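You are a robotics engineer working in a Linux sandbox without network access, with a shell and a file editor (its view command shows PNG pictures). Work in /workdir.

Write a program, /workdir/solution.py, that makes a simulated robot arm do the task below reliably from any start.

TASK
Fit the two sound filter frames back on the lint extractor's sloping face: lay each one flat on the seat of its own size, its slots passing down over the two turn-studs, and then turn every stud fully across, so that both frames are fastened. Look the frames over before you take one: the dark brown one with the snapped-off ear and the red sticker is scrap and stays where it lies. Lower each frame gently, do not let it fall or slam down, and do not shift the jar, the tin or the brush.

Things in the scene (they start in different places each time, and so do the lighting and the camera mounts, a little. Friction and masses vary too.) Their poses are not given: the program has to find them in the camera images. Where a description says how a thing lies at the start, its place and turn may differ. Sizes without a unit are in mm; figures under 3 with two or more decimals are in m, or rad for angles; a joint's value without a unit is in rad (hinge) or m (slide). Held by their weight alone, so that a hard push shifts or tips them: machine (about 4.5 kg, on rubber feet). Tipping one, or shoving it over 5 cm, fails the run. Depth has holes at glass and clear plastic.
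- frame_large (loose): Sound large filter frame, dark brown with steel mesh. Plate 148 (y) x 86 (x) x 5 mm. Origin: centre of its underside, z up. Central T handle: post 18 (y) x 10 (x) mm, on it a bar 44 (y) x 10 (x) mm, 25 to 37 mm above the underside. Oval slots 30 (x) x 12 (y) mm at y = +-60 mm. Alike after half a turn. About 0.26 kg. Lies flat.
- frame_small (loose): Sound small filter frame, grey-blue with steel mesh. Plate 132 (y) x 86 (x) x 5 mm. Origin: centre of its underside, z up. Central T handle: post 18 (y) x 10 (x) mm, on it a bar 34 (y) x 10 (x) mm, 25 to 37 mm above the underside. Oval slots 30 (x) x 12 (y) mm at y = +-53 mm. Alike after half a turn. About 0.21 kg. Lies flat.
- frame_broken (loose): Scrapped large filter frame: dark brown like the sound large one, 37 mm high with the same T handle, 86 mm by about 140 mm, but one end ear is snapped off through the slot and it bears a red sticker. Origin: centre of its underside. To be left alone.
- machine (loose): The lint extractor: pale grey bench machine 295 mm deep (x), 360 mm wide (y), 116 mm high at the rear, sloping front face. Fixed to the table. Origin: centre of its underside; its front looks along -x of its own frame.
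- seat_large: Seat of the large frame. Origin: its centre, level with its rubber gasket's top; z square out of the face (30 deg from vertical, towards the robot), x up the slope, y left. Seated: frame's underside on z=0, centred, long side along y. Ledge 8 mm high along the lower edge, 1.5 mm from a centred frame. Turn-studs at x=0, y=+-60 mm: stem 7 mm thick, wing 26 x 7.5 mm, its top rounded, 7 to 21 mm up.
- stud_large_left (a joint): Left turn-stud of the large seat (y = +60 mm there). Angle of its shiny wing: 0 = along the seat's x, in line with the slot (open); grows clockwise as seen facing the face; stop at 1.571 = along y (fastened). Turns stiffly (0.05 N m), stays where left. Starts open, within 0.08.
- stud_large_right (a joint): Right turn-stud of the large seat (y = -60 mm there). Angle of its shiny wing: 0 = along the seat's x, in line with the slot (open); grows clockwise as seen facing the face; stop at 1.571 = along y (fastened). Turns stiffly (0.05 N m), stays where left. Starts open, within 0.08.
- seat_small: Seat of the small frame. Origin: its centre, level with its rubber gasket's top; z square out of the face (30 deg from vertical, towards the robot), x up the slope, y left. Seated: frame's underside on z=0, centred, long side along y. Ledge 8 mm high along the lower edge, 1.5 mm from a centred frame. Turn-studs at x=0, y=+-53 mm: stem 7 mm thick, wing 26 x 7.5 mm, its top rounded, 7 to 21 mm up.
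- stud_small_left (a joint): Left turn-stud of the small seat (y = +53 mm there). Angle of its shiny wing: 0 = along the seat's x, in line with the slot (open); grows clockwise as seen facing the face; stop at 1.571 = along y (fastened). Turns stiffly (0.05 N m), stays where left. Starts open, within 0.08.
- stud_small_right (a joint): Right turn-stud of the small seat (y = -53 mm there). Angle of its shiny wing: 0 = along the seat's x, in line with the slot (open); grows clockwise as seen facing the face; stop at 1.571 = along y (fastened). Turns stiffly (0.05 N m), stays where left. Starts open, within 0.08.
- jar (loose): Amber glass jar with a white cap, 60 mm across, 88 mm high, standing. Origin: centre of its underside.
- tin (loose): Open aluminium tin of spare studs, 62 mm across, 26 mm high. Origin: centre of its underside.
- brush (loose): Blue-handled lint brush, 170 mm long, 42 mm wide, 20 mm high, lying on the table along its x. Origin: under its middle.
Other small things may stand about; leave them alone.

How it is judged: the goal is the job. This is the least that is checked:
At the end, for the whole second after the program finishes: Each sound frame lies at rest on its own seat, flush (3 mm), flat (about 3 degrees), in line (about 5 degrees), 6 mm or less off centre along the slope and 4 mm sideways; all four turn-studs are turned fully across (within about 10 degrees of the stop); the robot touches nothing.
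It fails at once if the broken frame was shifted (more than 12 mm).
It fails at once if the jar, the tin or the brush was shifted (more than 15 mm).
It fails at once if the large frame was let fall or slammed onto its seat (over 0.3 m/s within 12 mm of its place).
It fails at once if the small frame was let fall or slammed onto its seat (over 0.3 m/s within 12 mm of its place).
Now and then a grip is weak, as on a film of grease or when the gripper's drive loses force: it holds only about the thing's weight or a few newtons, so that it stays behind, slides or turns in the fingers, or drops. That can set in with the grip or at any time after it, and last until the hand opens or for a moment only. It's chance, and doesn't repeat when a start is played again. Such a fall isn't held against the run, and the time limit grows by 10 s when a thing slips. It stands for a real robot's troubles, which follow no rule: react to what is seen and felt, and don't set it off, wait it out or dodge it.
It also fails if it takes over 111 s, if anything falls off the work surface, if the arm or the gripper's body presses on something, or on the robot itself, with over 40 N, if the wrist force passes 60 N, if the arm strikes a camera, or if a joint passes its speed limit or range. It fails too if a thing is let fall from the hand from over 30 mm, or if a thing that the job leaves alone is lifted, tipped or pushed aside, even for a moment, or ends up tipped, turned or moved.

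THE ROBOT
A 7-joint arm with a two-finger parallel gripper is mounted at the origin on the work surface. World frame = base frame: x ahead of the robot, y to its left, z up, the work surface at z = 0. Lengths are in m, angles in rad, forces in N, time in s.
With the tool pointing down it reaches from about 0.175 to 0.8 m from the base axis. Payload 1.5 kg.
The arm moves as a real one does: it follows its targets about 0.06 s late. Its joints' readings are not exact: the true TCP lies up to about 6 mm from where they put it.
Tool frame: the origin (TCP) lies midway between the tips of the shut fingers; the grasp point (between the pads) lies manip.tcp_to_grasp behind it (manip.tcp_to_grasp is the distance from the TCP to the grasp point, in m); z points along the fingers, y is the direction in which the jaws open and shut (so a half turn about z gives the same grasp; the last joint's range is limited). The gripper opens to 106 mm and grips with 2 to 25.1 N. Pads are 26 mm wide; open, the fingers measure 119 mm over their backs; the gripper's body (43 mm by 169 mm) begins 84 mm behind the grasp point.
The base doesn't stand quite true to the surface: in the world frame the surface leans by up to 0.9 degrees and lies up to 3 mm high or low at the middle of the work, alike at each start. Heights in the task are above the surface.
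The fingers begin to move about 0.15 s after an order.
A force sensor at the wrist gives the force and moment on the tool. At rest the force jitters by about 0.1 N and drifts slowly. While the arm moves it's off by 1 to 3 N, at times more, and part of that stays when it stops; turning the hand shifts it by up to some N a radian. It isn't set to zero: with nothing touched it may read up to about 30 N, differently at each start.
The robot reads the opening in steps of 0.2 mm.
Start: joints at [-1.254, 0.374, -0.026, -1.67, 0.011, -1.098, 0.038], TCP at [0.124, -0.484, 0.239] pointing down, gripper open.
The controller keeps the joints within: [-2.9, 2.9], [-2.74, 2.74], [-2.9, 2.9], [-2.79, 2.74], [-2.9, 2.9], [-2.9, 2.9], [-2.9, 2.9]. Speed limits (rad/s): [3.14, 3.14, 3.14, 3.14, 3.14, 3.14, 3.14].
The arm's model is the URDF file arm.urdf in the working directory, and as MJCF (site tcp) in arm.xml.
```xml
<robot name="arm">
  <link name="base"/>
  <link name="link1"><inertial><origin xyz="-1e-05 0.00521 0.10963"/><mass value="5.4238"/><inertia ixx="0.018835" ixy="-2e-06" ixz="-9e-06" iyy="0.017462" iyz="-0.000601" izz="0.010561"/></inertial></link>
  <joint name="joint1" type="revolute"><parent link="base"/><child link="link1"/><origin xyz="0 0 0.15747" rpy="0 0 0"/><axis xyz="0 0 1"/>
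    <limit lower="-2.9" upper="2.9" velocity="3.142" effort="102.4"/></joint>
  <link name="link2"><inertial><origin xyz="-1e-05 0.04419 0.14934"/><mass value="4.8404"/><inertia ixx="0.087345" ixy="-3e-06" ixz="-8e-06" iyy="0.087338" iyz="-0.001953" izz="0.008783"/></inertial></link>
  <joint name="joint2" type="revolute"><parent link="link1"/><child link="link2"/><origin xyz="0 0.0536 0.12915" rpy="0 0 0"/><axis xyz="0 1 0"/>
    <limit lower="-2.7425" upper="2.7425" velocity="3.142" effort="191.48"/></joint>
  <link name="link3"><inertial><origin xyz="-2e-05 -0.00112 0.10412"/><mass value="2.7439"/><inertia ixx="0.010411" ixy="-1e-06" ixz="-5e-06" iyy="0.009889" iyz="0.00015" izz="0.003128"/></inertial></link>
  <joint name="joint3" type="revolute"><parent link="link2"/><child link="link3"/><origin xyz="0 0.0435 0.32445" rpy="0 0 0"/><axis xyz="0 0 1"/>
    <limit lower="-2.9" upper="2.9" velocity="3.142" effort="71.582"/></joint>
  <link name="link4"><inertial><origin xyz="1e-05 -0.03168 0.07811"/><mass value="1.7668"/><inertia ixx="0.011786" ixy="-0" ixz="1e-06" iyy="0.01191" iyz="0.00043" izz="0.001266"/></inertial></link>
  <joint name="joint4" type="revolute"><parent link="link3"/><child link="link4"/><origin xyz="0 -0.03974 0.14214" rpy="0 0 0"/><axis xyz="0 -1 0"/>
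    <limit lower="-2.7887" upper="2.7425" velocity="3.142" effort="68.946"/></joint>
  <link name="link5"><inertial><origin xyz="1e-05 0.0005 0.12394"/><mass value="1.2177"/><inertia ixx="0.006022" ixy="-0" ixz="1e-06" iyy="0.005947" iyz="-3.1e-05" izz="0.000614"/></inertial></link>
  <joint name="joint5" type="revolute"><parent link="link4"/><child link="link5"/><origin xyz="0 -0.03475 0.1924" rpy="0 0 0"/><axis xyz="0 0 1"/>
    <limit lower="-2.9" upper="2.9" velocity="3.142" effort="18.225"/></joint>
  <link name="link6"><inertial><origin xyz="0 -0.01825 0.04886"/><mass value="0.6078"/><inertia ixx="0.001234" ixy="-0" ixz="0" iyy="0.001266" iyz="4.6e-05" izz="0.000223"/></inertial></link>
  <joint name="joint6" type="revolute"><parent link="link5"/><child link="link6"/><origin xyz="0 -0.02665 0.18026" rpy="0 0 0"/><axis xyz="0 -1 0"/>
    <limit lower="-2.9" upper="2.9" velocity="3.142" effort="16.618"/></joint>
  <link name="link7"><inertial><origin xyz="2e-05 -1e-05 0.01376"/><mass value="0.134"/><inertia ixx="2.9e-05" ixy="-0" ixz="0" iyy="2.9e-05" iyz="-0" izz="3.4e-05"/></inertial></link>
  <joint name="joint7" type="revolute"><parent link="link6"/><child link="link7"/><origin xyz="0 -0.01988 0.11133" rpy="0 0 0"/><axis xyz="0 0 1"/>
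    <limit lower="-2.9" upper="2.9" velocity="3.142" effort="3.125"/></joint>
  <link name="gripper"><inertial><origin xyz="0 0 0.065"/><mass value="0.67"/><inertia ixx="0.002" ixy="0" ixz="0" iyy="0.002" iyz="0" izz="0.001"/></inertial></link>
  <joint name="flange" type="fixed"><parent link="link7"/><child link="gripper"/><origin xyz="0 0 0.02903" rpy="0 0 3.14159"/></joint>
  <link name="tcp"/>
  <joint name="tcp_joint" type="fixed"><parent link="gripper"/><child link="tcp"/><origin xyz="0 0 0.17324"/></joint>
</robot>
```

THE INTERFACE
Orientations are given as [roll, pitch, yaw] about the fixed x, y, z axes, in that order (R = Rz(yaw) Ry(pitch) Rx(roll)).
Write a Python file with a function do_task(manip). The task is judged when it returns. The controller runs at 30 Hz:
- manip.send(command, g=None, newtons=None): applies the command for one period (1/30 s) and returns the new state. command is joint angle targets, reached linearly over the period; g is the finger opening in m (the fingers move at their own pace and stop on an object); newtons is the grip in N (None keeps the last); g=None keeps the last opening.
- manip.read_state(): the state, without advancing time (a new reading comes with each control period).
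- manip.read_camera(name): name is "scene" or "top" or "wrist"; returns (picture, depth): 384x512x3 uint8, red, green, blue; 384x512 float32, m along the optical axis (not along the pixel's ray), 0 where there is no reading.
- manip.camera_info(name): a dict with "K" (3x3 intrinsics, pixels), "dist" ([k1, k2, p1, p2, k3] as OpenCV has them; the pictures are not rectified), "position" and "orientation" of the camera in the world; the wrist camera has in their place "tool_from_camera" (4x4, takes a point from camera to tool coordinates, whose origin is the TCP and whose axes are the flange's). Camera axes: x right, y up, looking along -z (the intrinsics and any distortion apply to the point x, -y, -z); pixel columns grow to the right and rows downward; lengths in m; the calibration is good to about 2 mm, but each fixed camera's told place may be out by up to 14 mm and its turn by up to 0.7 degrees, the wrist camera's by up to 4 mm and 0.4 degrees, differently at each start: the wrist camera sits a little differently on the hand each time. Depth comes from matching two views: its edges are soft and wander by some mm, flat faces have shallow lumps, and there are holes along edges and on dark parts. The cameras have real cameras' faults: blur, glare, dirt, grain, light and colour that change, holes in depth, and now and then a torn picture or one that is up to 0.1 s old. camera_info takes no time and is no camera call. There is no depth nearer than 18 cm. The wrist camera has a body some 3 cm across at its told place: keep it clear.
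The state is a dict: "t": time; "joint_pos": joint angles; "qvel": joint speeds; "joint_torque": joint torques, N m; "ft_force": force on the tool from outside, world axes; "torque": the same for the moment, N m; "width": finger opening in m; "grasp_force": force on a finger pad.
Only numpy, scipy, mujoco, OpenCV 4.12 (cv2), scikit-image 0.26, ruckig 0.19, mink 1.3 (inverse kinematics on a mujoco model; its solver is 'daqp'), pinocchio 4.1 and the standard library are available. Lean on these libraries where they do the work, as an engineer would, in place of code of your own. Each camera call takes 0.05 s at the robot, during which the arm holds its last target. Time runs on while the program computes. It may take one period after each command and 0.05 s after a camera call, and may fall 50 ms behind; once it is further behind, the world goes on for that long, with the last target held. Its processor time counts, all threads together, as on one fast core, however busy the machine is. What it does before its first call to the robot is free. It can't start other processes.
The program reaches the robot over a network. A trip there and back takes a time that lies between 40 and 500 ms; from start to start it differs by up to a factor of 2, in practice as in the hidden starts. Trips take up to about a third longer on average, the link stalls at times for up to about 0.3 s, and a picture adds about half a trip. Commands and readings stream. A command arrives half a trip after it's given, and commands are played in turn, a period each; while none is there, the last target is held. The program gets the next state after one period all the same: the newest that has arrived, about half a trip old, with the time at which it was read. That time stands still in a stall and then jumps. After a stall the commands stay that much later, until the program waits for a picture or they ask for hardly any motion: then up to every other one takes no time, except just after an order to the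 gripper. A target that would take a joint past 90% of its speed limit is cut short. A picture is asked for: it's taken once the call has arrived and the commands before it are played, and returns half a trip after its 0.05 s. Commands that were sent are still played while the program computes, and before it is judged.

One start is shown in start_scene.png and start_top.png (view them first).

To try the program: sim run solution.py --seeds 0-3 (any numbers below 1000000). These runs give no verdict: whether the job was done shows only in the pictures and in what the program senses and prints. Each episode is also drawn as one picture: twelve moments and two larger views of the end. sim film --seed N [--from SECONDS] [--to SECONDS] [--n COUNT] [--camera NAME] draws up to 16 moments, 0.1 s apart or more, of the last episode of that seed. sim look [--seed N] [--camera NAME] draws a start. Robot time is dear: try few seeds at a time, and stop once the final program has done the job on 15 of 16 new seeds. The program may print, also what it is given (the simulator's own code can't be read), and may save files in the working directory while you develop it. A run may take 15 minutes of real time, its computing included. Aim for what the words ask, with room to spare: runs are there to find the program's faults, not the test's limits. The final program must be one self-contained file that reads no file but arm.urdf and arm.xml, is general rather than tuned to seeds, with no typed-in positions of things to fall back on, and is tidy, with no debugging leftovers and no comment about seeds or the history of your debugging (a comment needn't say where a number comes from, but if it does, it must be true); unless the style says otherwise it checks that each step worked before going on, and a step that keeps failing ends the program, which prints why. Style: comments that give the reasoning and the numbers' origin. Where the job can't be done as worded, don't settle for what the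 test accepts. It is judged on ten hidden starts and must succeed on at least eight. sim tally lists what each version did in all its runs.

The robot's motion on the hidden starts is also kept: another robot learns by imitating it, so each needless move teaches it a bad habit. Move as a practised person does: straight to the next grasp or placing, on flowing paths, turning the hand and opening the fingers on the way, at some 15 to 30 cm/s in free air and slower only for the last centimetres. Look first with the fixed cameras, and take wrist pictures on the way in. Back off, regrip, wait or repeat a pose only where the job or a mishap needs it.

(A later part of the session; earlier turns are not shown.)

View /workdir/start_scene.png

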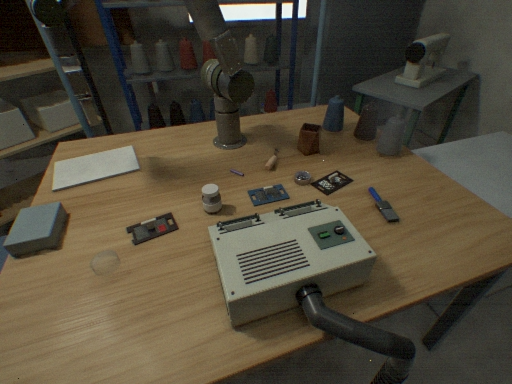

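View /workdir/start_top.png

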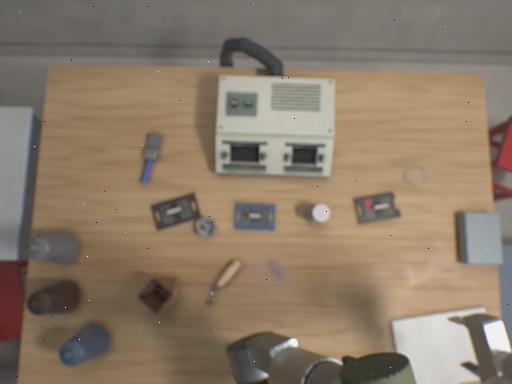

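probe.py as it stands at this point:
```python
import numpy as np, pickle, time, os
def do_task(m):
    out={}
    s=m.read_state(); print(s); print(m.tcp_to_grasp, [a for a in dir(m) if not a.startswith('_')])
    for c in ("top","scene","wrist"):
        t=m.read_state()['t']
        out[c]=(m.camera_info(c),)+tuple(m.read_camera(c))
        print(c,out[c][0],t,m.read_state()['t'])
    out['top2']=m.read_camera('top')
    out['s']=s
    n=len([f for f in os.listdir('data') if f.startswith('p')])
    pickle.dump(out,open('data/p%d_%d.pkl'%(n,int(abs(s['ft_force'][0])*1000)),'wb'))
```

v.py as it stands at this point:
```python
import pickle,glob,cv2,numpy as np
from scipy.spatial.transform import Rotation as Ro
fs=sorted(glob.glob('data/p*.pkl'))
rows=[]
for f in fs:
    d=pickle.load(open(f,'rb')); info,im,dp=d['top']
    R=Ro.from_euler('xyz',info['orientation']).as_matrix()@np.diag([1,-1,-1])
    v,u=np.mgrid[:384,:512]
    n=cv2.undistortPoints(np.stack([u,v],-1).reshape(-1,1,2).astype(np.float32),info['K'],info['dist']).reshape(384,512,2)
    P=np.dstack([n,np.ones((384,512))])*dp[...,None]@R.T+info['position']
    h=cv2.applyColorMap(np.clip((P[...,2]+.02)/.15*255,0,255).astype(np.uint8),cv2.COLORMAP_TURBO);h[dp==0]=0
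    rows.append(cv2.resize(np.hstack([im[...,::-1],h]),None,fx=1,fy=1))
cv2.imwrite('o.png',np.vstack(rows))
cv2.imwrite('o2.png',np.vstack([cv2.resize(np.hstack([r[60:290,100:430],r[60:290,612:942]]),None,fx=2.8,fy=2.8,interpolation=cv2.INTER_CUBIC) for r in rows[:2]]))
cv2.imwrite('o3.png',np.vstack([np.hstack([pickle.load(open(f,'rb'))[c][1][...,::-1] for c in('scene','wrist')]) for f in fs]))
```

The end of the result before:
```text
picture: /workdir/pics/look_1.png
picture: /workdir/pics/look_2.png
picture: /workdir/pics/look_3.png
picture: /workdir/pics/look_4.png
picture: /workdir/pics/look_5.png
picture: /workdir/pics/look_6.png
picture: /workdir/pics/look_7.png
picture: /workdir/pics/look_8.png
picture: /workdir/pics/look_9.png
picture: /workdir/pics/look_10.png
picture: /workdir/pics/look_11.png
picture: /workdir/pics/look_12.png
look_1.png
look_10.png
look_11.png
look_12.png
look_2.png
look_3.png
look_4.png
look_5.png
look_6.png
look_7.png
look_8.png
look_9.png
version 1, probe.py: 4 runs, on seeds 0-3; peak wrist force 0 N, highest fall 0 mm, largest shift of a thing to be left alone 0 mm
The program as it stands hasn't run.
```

```bash
cd /workdir; python -c "
import cv2,numpy as np
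ims=[cv2.imread('pics/look_%d.png'%i) for i in range(1,13)];print(ims[0].shape)
ims=[cv2.resize(cv2.resize(i,(512,384))[40:300,80:440],None,fx=1.7,fy=1.7) for i in ims]
cv2.imwrite('o.png',np.vstack([np.hstack(ims[i:i+3]) for i in range(0,12,3)]))"
```

View /workdir/o.png

```text
(384, 512, 3)
```

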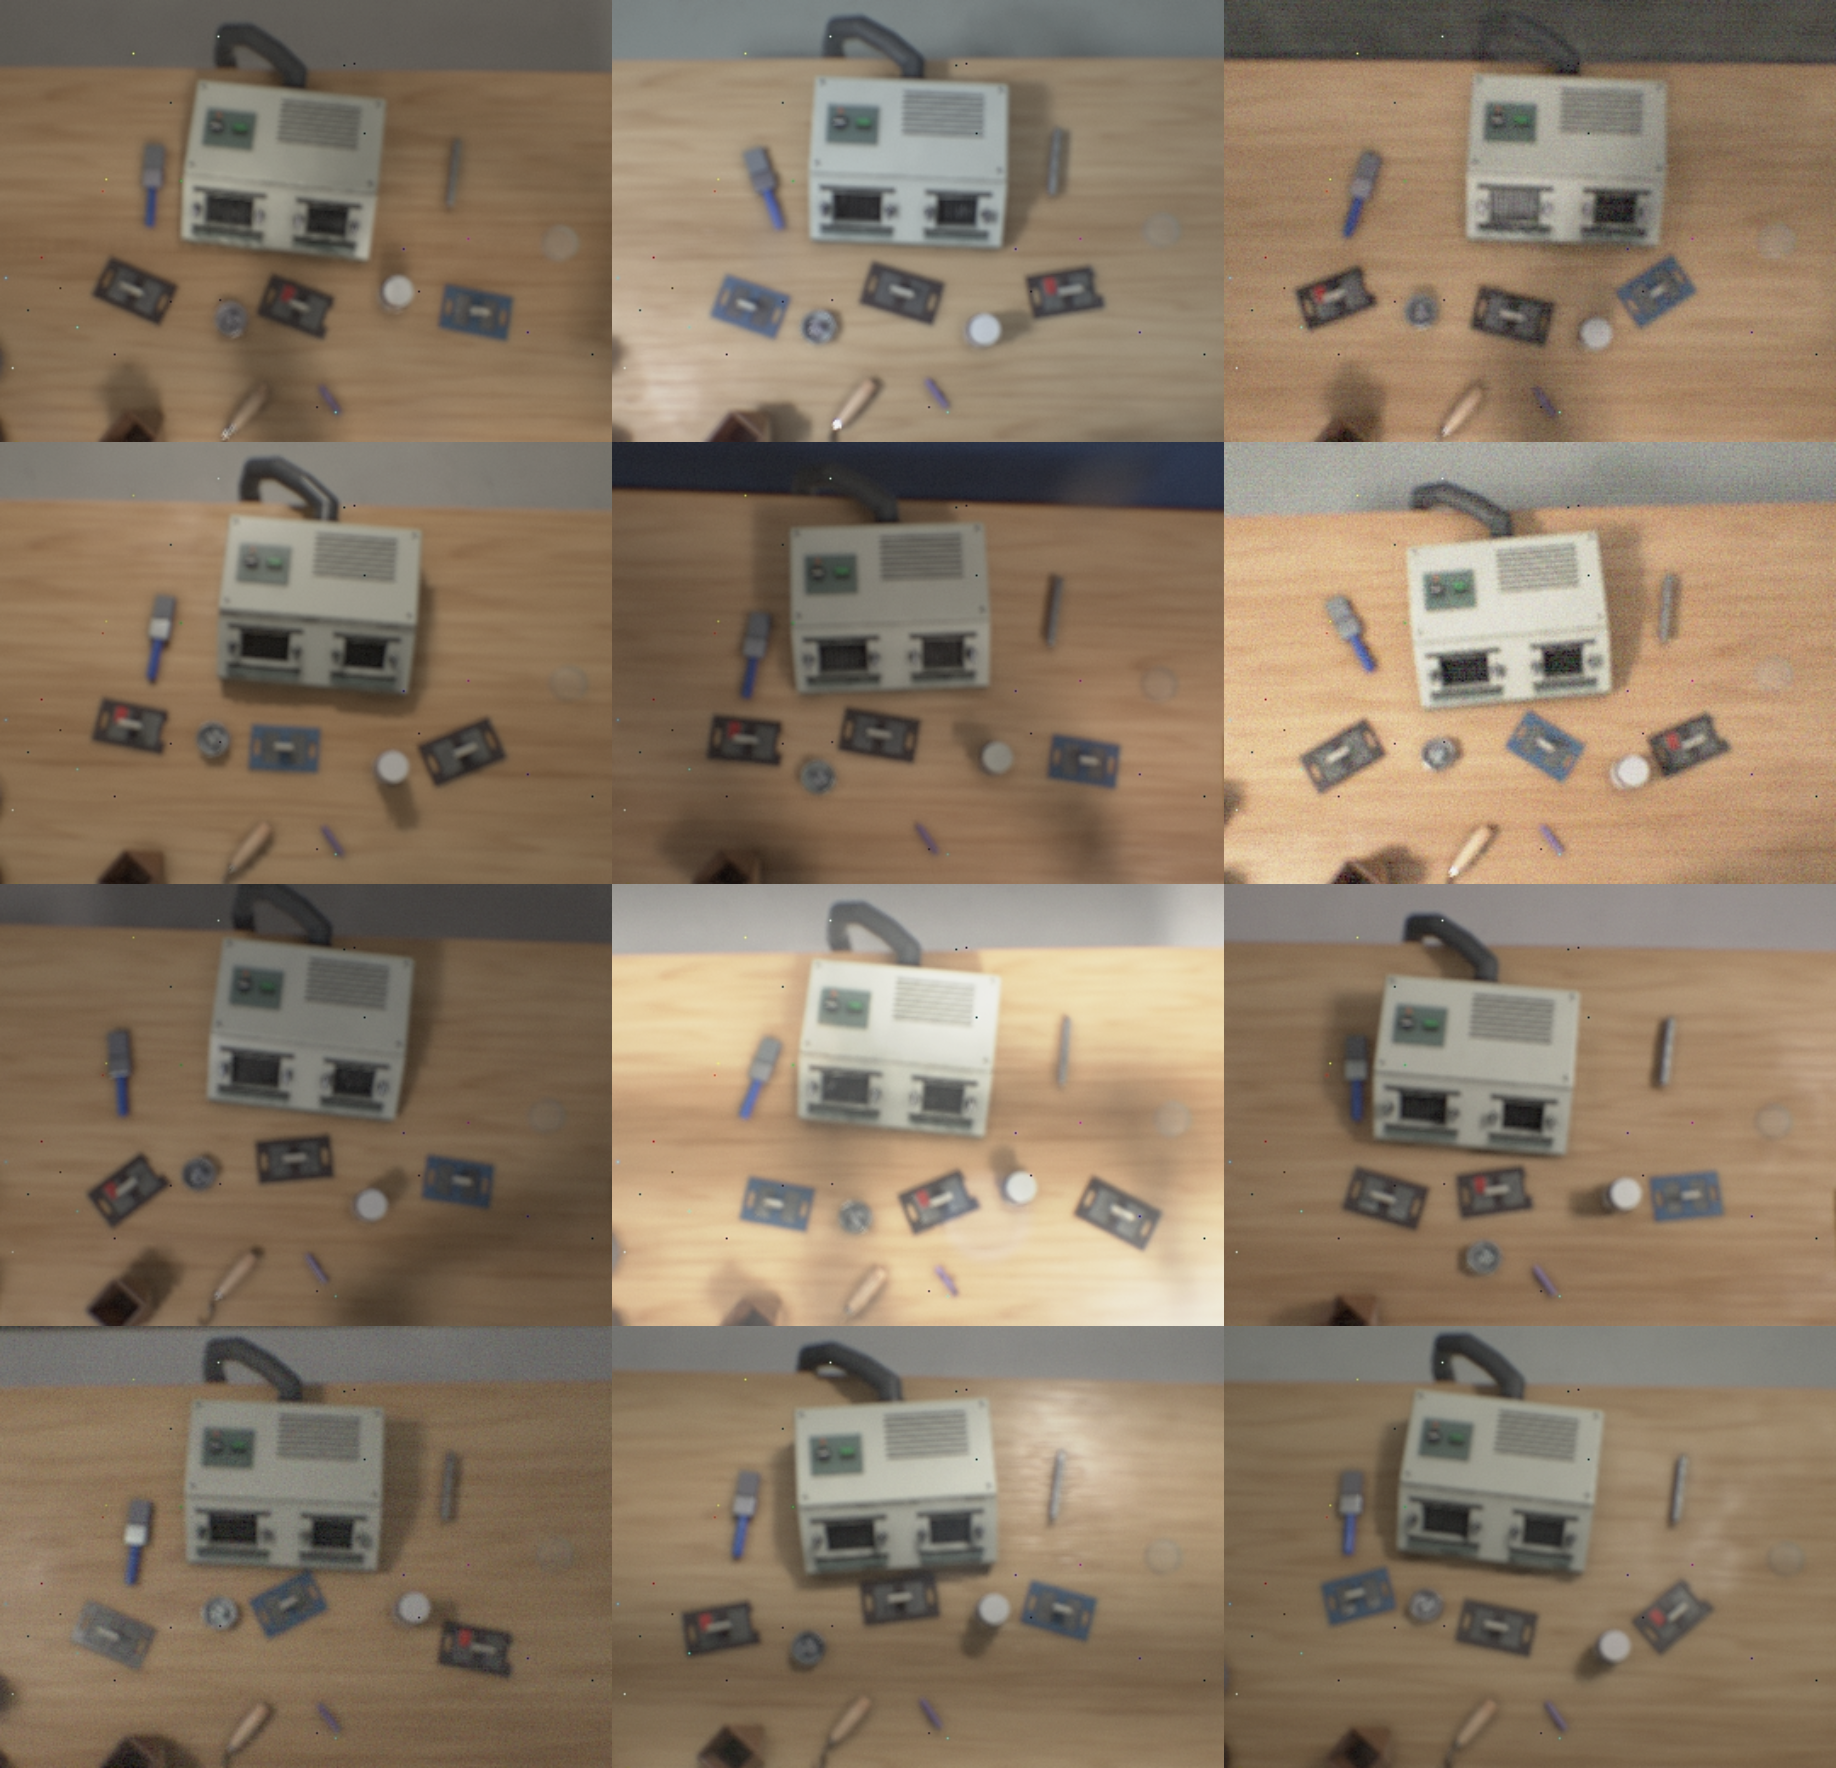

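```bash
cd /workdir; cat > base.py <<'E'
import cv2
import mink
import mujoco
import numpy as np
from scipy import ndimage, optimize
from scipy.interpolate import BSpline
from scipy.spatial.transform import Rotation

cv2.setNumThreads(1)
DT=1/30
def pose(R=np.eye(3),p=(0,0,0)):
    T=np.eye(4);T[:3,:3]=R;T[:3,3]=p;return T
def shift(x=0,y=0,z=0): return pose(p=(x,y,z))
def turn(ax,a): return pose(Rotation.from_euler(ax,a).as_matrix())
def apply(T,P): return np.asarray(P)@T[:3,:3].T+T[:3,3]
inv=np.linalg.inv
CV=np.diag([1.,-1,-1,1])
class View:
    def __init__(s,rgb,depth,info,T):
        s.rgb,s.depth,s.K,s.dist,s.T=rgb,depth,info['K'],info['dist'],T
    def project(s,P):
        c=apply(inv(s.T),P); x,y=c[...,0]/c[...,2],c[...,1]/c[...,2]
        k1,k2,p1,p2,k3=s.dist; r=np.minimum(x*x+y*y,1.4); g=1+r*(k1+r*(k2+r*k3))
        return np.stack([s.K[0,0]*(x*g+2*p1*x*y+p2*(r+2*x*x))+s.K[0,2],s.K[1,1]*(y*g+p1*(r+2*y*y)+2*p2*x*y)+s.K[1,2]],-1)
    def cloud(s,step=2):
        v,u=np.mgrid[:384:step,:512:step]
        n=cv2.undistortPoints(np.stack([u,v],-1).reshape(-1,1,2).astype(np.float32),s.K,s.dist)[:,0]
        d=s.depth[::step,::step].ravel()
        return apply(s.T,np.c_[n,np.ones(len(n))]*d[:,None])[d>0]
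    def flat(s,T,xs,ys):
        X,Y=np.meshgrid(xs,ys,indexing='ij')
        uv=s.project(apply(T,np.stack([X,Y,0*X],-1))).astype(np.float32)
        return cv2.remap(s.rgb,uv[...,0],uv[...,1],cv2.INTER_CUBIC)
def fixed(info,rgb,d):
    return View(rgb,d,info,pose(Rotation.from_euler('xyz',info['orientation']).as_matrix(),info['position'])@CV)
def fit_plane(P,tols):
    A=np.c_[P[:,:2],np.ones(len(P))];c=np.array([0,0,np.median(P[:,2])])
    for t in tols:
        k=np.abs(A@c-P[:,2])<t;c=np.linalg.lstsq(A[k],P[k,2],rcond=None)[0]
    return c
def level(view):
    P=view.cloud(3);P=P[(np.abs(P[:,2])<.05)&(np.hypot(P[:,0],P[:,1])<.9)]
    c=fit_plane(P,(.03,.015,.008,.006))
    n=np.array([-c[0],-c[1],1]);n/=np.linalg.norm(n)
    R=Rotation.align_vectors([[0,0,1]],[n])[0].as_matrix()
    m=np.r_[.45,0,c@[.45,0,1]]
    view.T=shift(.45,0,0)@pose(R)@shift(*-m)@view.T
    return c
def find_machine(view):
    P=view.cloud(1);P=P[(P[:,2]>.035)&(P[:,2]<.135)&(np.hypot(P[:,0],P[:,1])<1.1)]
    g=.004;ij=((P[:,:2]+1.2)/g).astype(int);m=np.zeros((600,600),np.uint8);m[ij[:,0],ij[:,1]]=1
    m=cv2.morphologyEx(m,cv2.MORPH_CLOSE,np.ones((3,3)));m=ndimage.binary_fill_holes(m).astype(np.uint8)
    m=cv2.morphologyEx(m,cv2.MORPH_OPEN,cv2.getStructuringElement(cv2.MORPH_ELLIPSE,(21,21)))
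    n,lab,st,_=cv2.connectedComponentsWithStats(m);k=1+np.argmax(st[1:,4])
    (a,b),(w,h),ang=cv2.minAreaRect(np.argwhere(lab==k).astype(np.float32))
    yaw=np.radians(ang+(90 if w>h else 0));yaw=(yaw+np.pi/2)%np.pi-np.pi/2
    print(w*g,h*g)
    return shift((a+.5)*g-1.2,(b+.5)*g-1.2)@turn('z',yaw)
class Arm:
    def __init__(s,m):
        s.m=m;s.model=mujoco.MjModel.from_xml_path('arm.xml');s.cfg=mink.Configuration(s.model)
        s.task=mink.FrameTask('tcp','site',1,.3,lm_damping=1e-3);s.post=mink.PostureTask(s.model,cost=[0,0,.002,0,0,0,0])
        s.post.set_target(np.zeros(7));s.st=m.read_state();s.q=s.st['joint_pos'].copy()
    def fk(s,q):
        s.cfg.update(q);return s.cfg.get_transform_frame_to_world('tcp','site').as_matrix()
    def ik(s,T,q):
        s.cfg.update(q);s.task.set_target(mink.SE3.from_matrix(T))
        for _ in range(3):s.cfg.integrate_inplace(mink.solve_ik(s.cfg,[s.task,s.post],1,'daqp',1e-8),1)
        return s.cfg.q.copy()
    def go(s,T,g=None,v=.25,f=None):
        A=s.fk(s.q);d=T[:3,3]-A[:3,3];r=Rotation.from_matrix(T[:3,:3]@A[:3,:3].T).as_rotvec()
        n=int(max(np.linalg.norm(d)/v,np.linalg.norm(r)/1.1,.4)*30)
        for i in range(1,n+1):
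            u=(1-np.cos(np.pi*i/n))/2
            s.q=s.ik(pose(Rotation.from_rotvec(r*u).as_matrix()@A[:3,:3],A[:3,3]+d*u),s.q);s.st=s.m.send(s.q,g,f)
    def hold(s,n,g=None,f=None):
        for i in range(n):s.st=s.m.send(s.q,g,f)
E
cat > t1.py <<'E'
from base import *
import pickle,glob
ims=[]
for f in sorted(glob.glob('data/p*.pkl')):
    d=pickle.load(open(f,'rb'));v=fixed(*d['top']);print(level(v));M=find_machine(v);print(M[:2,3],np.arctan2(M[1,0],M[0,0]))
    P=apply(inv(M),v.cloud(1));k=(np.abs(P[:,1])<.02)
    print([(round(x,3),round(np.median(P[k&(np.abs(P[:,0]-x)<.004),2]),3)) for x in np.arange(-.16,.0,.015).tolist()])
    ims.append(v.flat(M@shift(-.09,0,.078)@turn('y',-np.pi/6),np.arange(.1,-.1,-.0005),np.arange(.2,-.2,-.0005))[...,::-1])
cv2.imwrite('o.png',np.vstack(ims))
E
python t1.py | sed 's/np.float64//g'
```

View /workdir/o.png

```text
[-0.01012957 -0.00171505  0.00255555]
0.3111269836425781 0.37108966064453125
[0.7195199  0.03935999] 0.14189706781824565
[(-0.16, (0.007)), (-0.145, (0.048)), (-0.13, (0.055)), (-0.115, (0.062)), (-0.1, (0.07)), (-0.085, (0.081)), (-0.07, (0.091)), (-0.055, (0.102)), (-0.04, (0.115)), (-0.025, (0.116)), (-0.01, (0.117))]
[-0.00928837 -0.01966519  0.01171534]
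0.368 0.312
[ 0.71  -0.038] 0.0
[(-0.16, (0.002)), (-0.145, (0.046)), (-0.13, (0.053)), (-0.115, (0.066)), (-0.1, (0.073)), (-0.085, (0.078)), (-0.07, (0.091)), (-0.055, (0.101)), (-0.04, (0.116)), (-0.025, (0.117)), (-0.01, (0.118))]
[-0.00238183 -0.00977713  0.01172189]
0.3686796569824219 0.3127225341796875
[0.73852734 0.00693103] -0.08865583374041108
[(-0.16, (0.001)), (-0.145, (0.041)), (-0.13, (0.054)), (-0.115, (0.065)), (-0.1, (0.077)), (-0.085, (0.084)), (-0.07, (0.094)), (-0.055, (0.105)), (-0.04, (0.114)), (-0.025, (0.115)), (-0.01, (0.116))]
[-0.00938907 -0.00952883  0.01264432]
0.38107330322265626 0.312973388671875
[0.69520203 0.02092749] -0.14784951581543826
[(-0.16, (0.005)), (-0.145, (0.048)), (-0.13, (0.055)), (-0.115, (0.068)), (-0.1, (0.075)), (-0.085, (0.084)), (-0.07, (0.093)), (-0.055, (0.101)), (-0.04, (0.116)), (-0.025, (0.117)), (-0.01, (0.117))]
```

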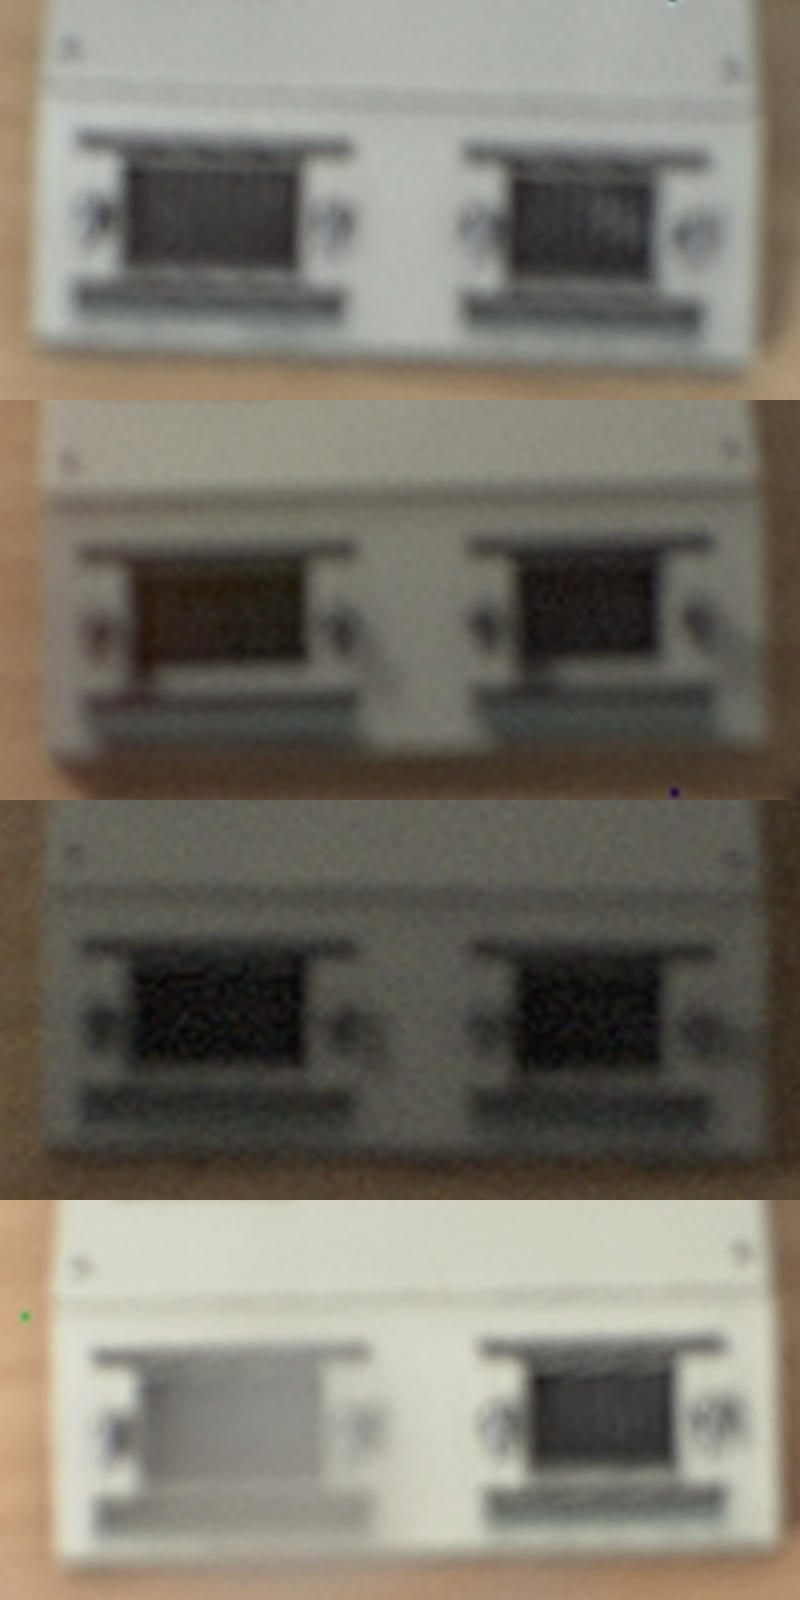

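```bash
cd /workdir; cat >> base.py <<'E'
def find_frames(view,M):
    g=.003;xs=np.arange(.15,.85,g);ys=np.arange(-.6,.6,g)
    im=cv2.medianBlur(view.flat(shift(z=.005),xs,ys),3).astype(np.float32)+4
    warm=np.log(im[...,0]/im[...,2])
    wood=np.median(warm)
    cold=np.clip((wood-warm)/.35,0,1)
    X,Y=np.meshgrid(xs,ys,indexing='ij');L=apply(inv(M),np.stack([X,Y,0*X],-1))
    cold[(np.abs(L[...,0]-.02)<.16)&(np.abs(L[...,1])<.19)]=.0
    u,v=np.mgrid[-36:37,-36:37]*g
    best=np.full(cold.shape,-9.);arg=best*0
    for a in np.radians(np.arange(-90,90,5)):
        x,y=u*np.cos(a)+v*np.sin(a),-u*np.sin(a)+v*np.cos(a)
        d=np.maximum(abs(x)-.043,abs(y)-.070);i=(d<0)*1.;o=((d>.004)&(d<.02))*1.
        s=cv2.filter2D(cold,-1,(i/i.sum()-o/o.sum()).astype(np.float32))
        arg[s>best]=a;best=np.maximum(best,s)
    out=[]
    for _ in range(5):
        i,j=np.unravel_index(best.argmax(),best.shape)
        T=shift(xs[i],ys[j])@turn('z',arg[i,j])
        p=view.flat(T@shift(z=.005),np.arange(-.036,.037,.003),np.arange(-.06,.061,.003)).astype(float)+4
        red=np.sort(np.log(p[...,0]/p[...,1]).ravel())[-25]-np.median(np.log(p[...,0]/p[...,1]))
        out.append((best[i,j],T,red,np.median(np.log(p[...,2]/p[...,0]))))
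        best[np.hypot(X-xs[i],Y-ys[j])<.085]=-9
    return out
E
cat > t2.py <<'E'
from base import *
import pickle,glob
for f in sorted(glob.glob('data/p*.pkl')):
    d=pickle.load(open(f,'rb'));v=fixed(*d['top']);level(v);M=find_machine(v)
    for s,T,r,b in find_frames(v,M):print('%.2f'%s,T[:2,3].round(3),'%.2f red %.2f blue %.2f'%(np.arctan2(T[1,0],T[0,0]),r,b))
E
python t2.py
cat > probe.py <<'E'
import pickle,time
exec(open('base.py').read())
def do_task(m):
    a=Arm(m);log=[]
    top=(m.camera_info('top'),)+tuple(m.read_camera('top'));v=fixed(*top);level(v);M=find_machine(v);F=find_frames(v,M)[:3]
    wi=m.camera_info('wrist')
    def snap(tag):
        a.hold(5);im,d=m.read_camera('wrist');a.hold(1);log.append((tag,im,d,a.fk(a.st['joint_pos']),a.fk(a.q),a.st))
    snap('start')
    G=pose(np.array([[0,-1,0],[-1,0,0],[0,0,-1.]]))
    for s,T,r,b in sorted(F,key=lambda f:f[1][1,3]):
        a.go(T@shift(0,.02,.14)@G,g=.05);snap(('frame',T,r,b))
    face=M@shift(-.098,0,.076)@turn('y',-np.pi/6)
    a.go(face@shift(0,.11,.16)@G,g=.106);snap('face')
    a.go(face@shift(0,.11,.08)@G);snap('face')
    a.go(face@shift(0,-.08,.08)@G);snap('face')
    a.go(face@shift(-.03,-.096,.08)@G@turn('z',-np.pi/2));snap('face')
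    a.go(face@shift(-.03,.09,.06)@G@turn('z',-np.pi/2),g=.02);snap('face')
    a.go(face@shift(-.03,0,.18)@G@turn('z',-np.pi/2),g=.0);snap('face')
    pickle.dump((top,wi,M,log),open('data/w_%d.pkl'%(abs(top[0]['position'][0])*1e4),'wb'))
E
sim run probe.py --seeds 0-1; ls data
```

```text
0.3111269836425781 0.37108966064453125
0.89 [ 0.453 -0.258] 0.26 red 0.15 blue 0.13
0.63 [0.474 0.351] -0.17 red 0.14 blue -0.09
0.58 [0.438 0.027] -0.09 red 0.61 blue -0.08
0.39 [0.657 0.309] 1.48 red 0.07 blue -0.19
0.38 [0.15 0.36] -1.48 red 0.07 blue -0.26
0.368 0.312
0.85 [ 0.48  -0.057] 0.09 red 0.12 blue -0.02
0.73 [ 0.486 -0.309] -0.17 red 0.12 blue -0.12
0.38 [0.642 0.33 ] 0.96 red 0.16 blue -0.30
0.29 [ 0.369 -0.237] -0.61 red 0.04 blue -0.39
0.28 [0.465 0.288] 0.17 red 0.35 blue -0.34
0.3686796569824219 0.3127225341796875
0.91 [ 0.462 -0.342] -0.52 red 0.18 blue 0.05
0.72 [0.501 0.027] -0.26 red 0.17 blue -0.13
0.70 [0.426 0.363] 0.17 red 0.42 blue -0.14
0.41 [0.726 0.339] -1.13 red 0.14 blue -0.21
0.34 [ 0.516 -0.132] -1.57 red 0.09 blue -0.43
0.38107330322265626 0.312973388671875
0.83 [0.48  0.327] -0.52 red 0.11 blue -0.03
0.66 [0.444 0.036] 0.17 red 0.12 blue -0.12
0.62 [ 0.456 -0.366] -0.61 red 0.61 blue -0.11
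0.40 [0.66  0.318] 1.31 red 0.11 blue -0.19
0.31 [ 0.492 -0.165] -1.05 red 0.10 blue -0.28
seed 0: ran (15.76 s, 0.2 s of it while the program computed)
  peaks (forces smoothed over 0.04 s; joint_speed as a share of its limit): {'wrist_N': 7.17, 'joint_speed': 0.91}
  printed:
    0.38107330322265626 0.312973388671875
seed 1: ran (14.96 s, 0.21 s of it while the program computed)
  peaks (forces smoothed over 0.04 s; joint_speed as a share of its limit): {'wrist_N': 8.54, 'joint_speed': 0.91}
  printed:
    0.3111269836425781 0.37108966064453125
seed 0 drawn, picture: /workdir/pics/film_6_0.png
seed 1 drawn, picture: /workdir/pics/film_6_1.png
2 run
p0_1140.pkl
p1_3676.pkl
p2_304.pkl
p3_4068.pkl
w_3158.pkl
w_3431.pkl
```

```bash
cd /workdir; cat > v.py <<'E'
import pickle,sys,cv2,numpy as np
top,wi,M,log=pickle.load(open(sys.argv[1],'rb'))
ims=[l[1][...,::-1] for l in log[1:]]
cv2.imwrite(sys.argv[2],np.vstack([np.hstack(ims[i:i+3]) for i in range(0,9,3)]))
for l in log:print(l[5]['joint_pos'].round(2),(l[3]-l[4])[:3,3].round(4),l[5]['ft_force'].round(1),l[5]['width'])
E
python v.py data/w_3431.pkl o.png;python v.py data/w_3158.pkl o2.png
```

View /workdir/o.png

View /workdir/o2.png

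View /workdir/pics/film_6_0.png

```text
[-1.25  0.37 -0.03 -1.67  0.01 -1.1   0.04] [ 0.0003  0.     -0.    ] [  4.1   7.5 -13. ] 0.105957
[-0.6   0.63  0.   -1.54 -0.   -0.97  1.58] [-0.0002  0.0002 -0.0005] [  4.7   7.4 -13. ] 0.049959
[ 0.18  0.4  -0.   -1.96 -0.   -0.79  1.58] [-0.0001 -0.0004  0.0002] [  4.2   7.7 -13.4] 0.049959
[ 0.65  0.66  0.   -1.49  0.   -1.    2.75] [-0.0004 -0.0003 -0.0008] [  4.8   7.4 -13. ] 0.049959
[ 0.47  0.3  -0.   -2.07 -0.75 -0.44  2.82] [ 0.0005 -0.0004  0.0011] [  4.4   8.1 -12.6] 0.105957
[ 0.56  0.52 -0.2  -2.02 -0.82 -0.23  2.9 ] [-0.      0.0009  0.0005] [  4.2   7.5 -12.5] 0.105957
[ 0.09  0.41 -0.13 -2.2  -0.88 -0.02  2.58] [ 0.0006 -0.0003  0.0013] [  4.3   8.2 -12.6] 0.105957
[ 0.1   0.41 -0.13 -2.32 -0.99  0.1   1.13] [ 0.0007 -0.0003  0.0007] [  4.1   6.8 -12.9] 0.105957
[ 0.36  0.51 -0.09 -2.17 -1.25 -0.15  1.65] [-0.0157 -0.0245 -0.0089] [  3.   7. -13.] 0.019947
[ 0.26  0.15 -0.   -2.28 -0.72 -0.31  1.06] [-0.0009 -0.0006 -0.0007] [  3.1   7.4 -13.4] 0.000549
[-1.25  0.37 -0.03 -1.67  0.01 -1.1   0.04] [0.0003 0.     0.    ] [ 1.2 -7.3 -3.3] 0.105957
[-0.44  0.5  -0.   -1.78 -0.   -0.86  0.87] [-0.0002  0.0001  0.0001] [ 1.  -7.1 -3.3] 0.049959
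[ 0.16  0.39 -0.   -1.97 -0.   -0.78  1.82] [-0.0001 -0.0007  0.0002] [ 0.9 -7.7 -3.3] 0.049959
[ 0.7   0.67  0.   -1.47  0.   -1.01  2.45] [-0.0007  0.0001 -0.0008] [ 0.9 -7.3 -3.5] 0.049959
[ 0.32  0.24 -0.   -2.12 -0.33 -0.28  2.04] [ 0.0005 -0.0005  0.0014] [ 0.7 -7.3 -3.4] 0.105957
[ 0.27  0.43  0.   -2.14 -0.91 -0.08  2.58] [ 0.0002  0.0011 -0.0004] [ 1.2 -7.1 -3. ] 0.105957
[-0.14  0.46  0.   -1.92  0.52 -0.29  0.81] [ 0.0001 -0.0002 -0.0001] [ 1.2 -6.9 -2.2] 0.105957
[-0.21  0.46  0.   -1.97  0.69 -0.27 -0.98] [0.0003 0.0004 0.0004] [ 1.4 -6.4 -3.4] 0.105957
[ 0.37  0.51 -0.15 -2.14 -0.47  0.03  0.58] [-0.0009  0.0003 -0.0009] [ 1.4 -6.  -2.7] 0.019947
[ 0.03  0.18  0.   -2.14  0.18 -0.32 -0.27] [-0.0017  0.0002 -0.0016] [ 0.3 -6.  -3.6] 0.000549
```

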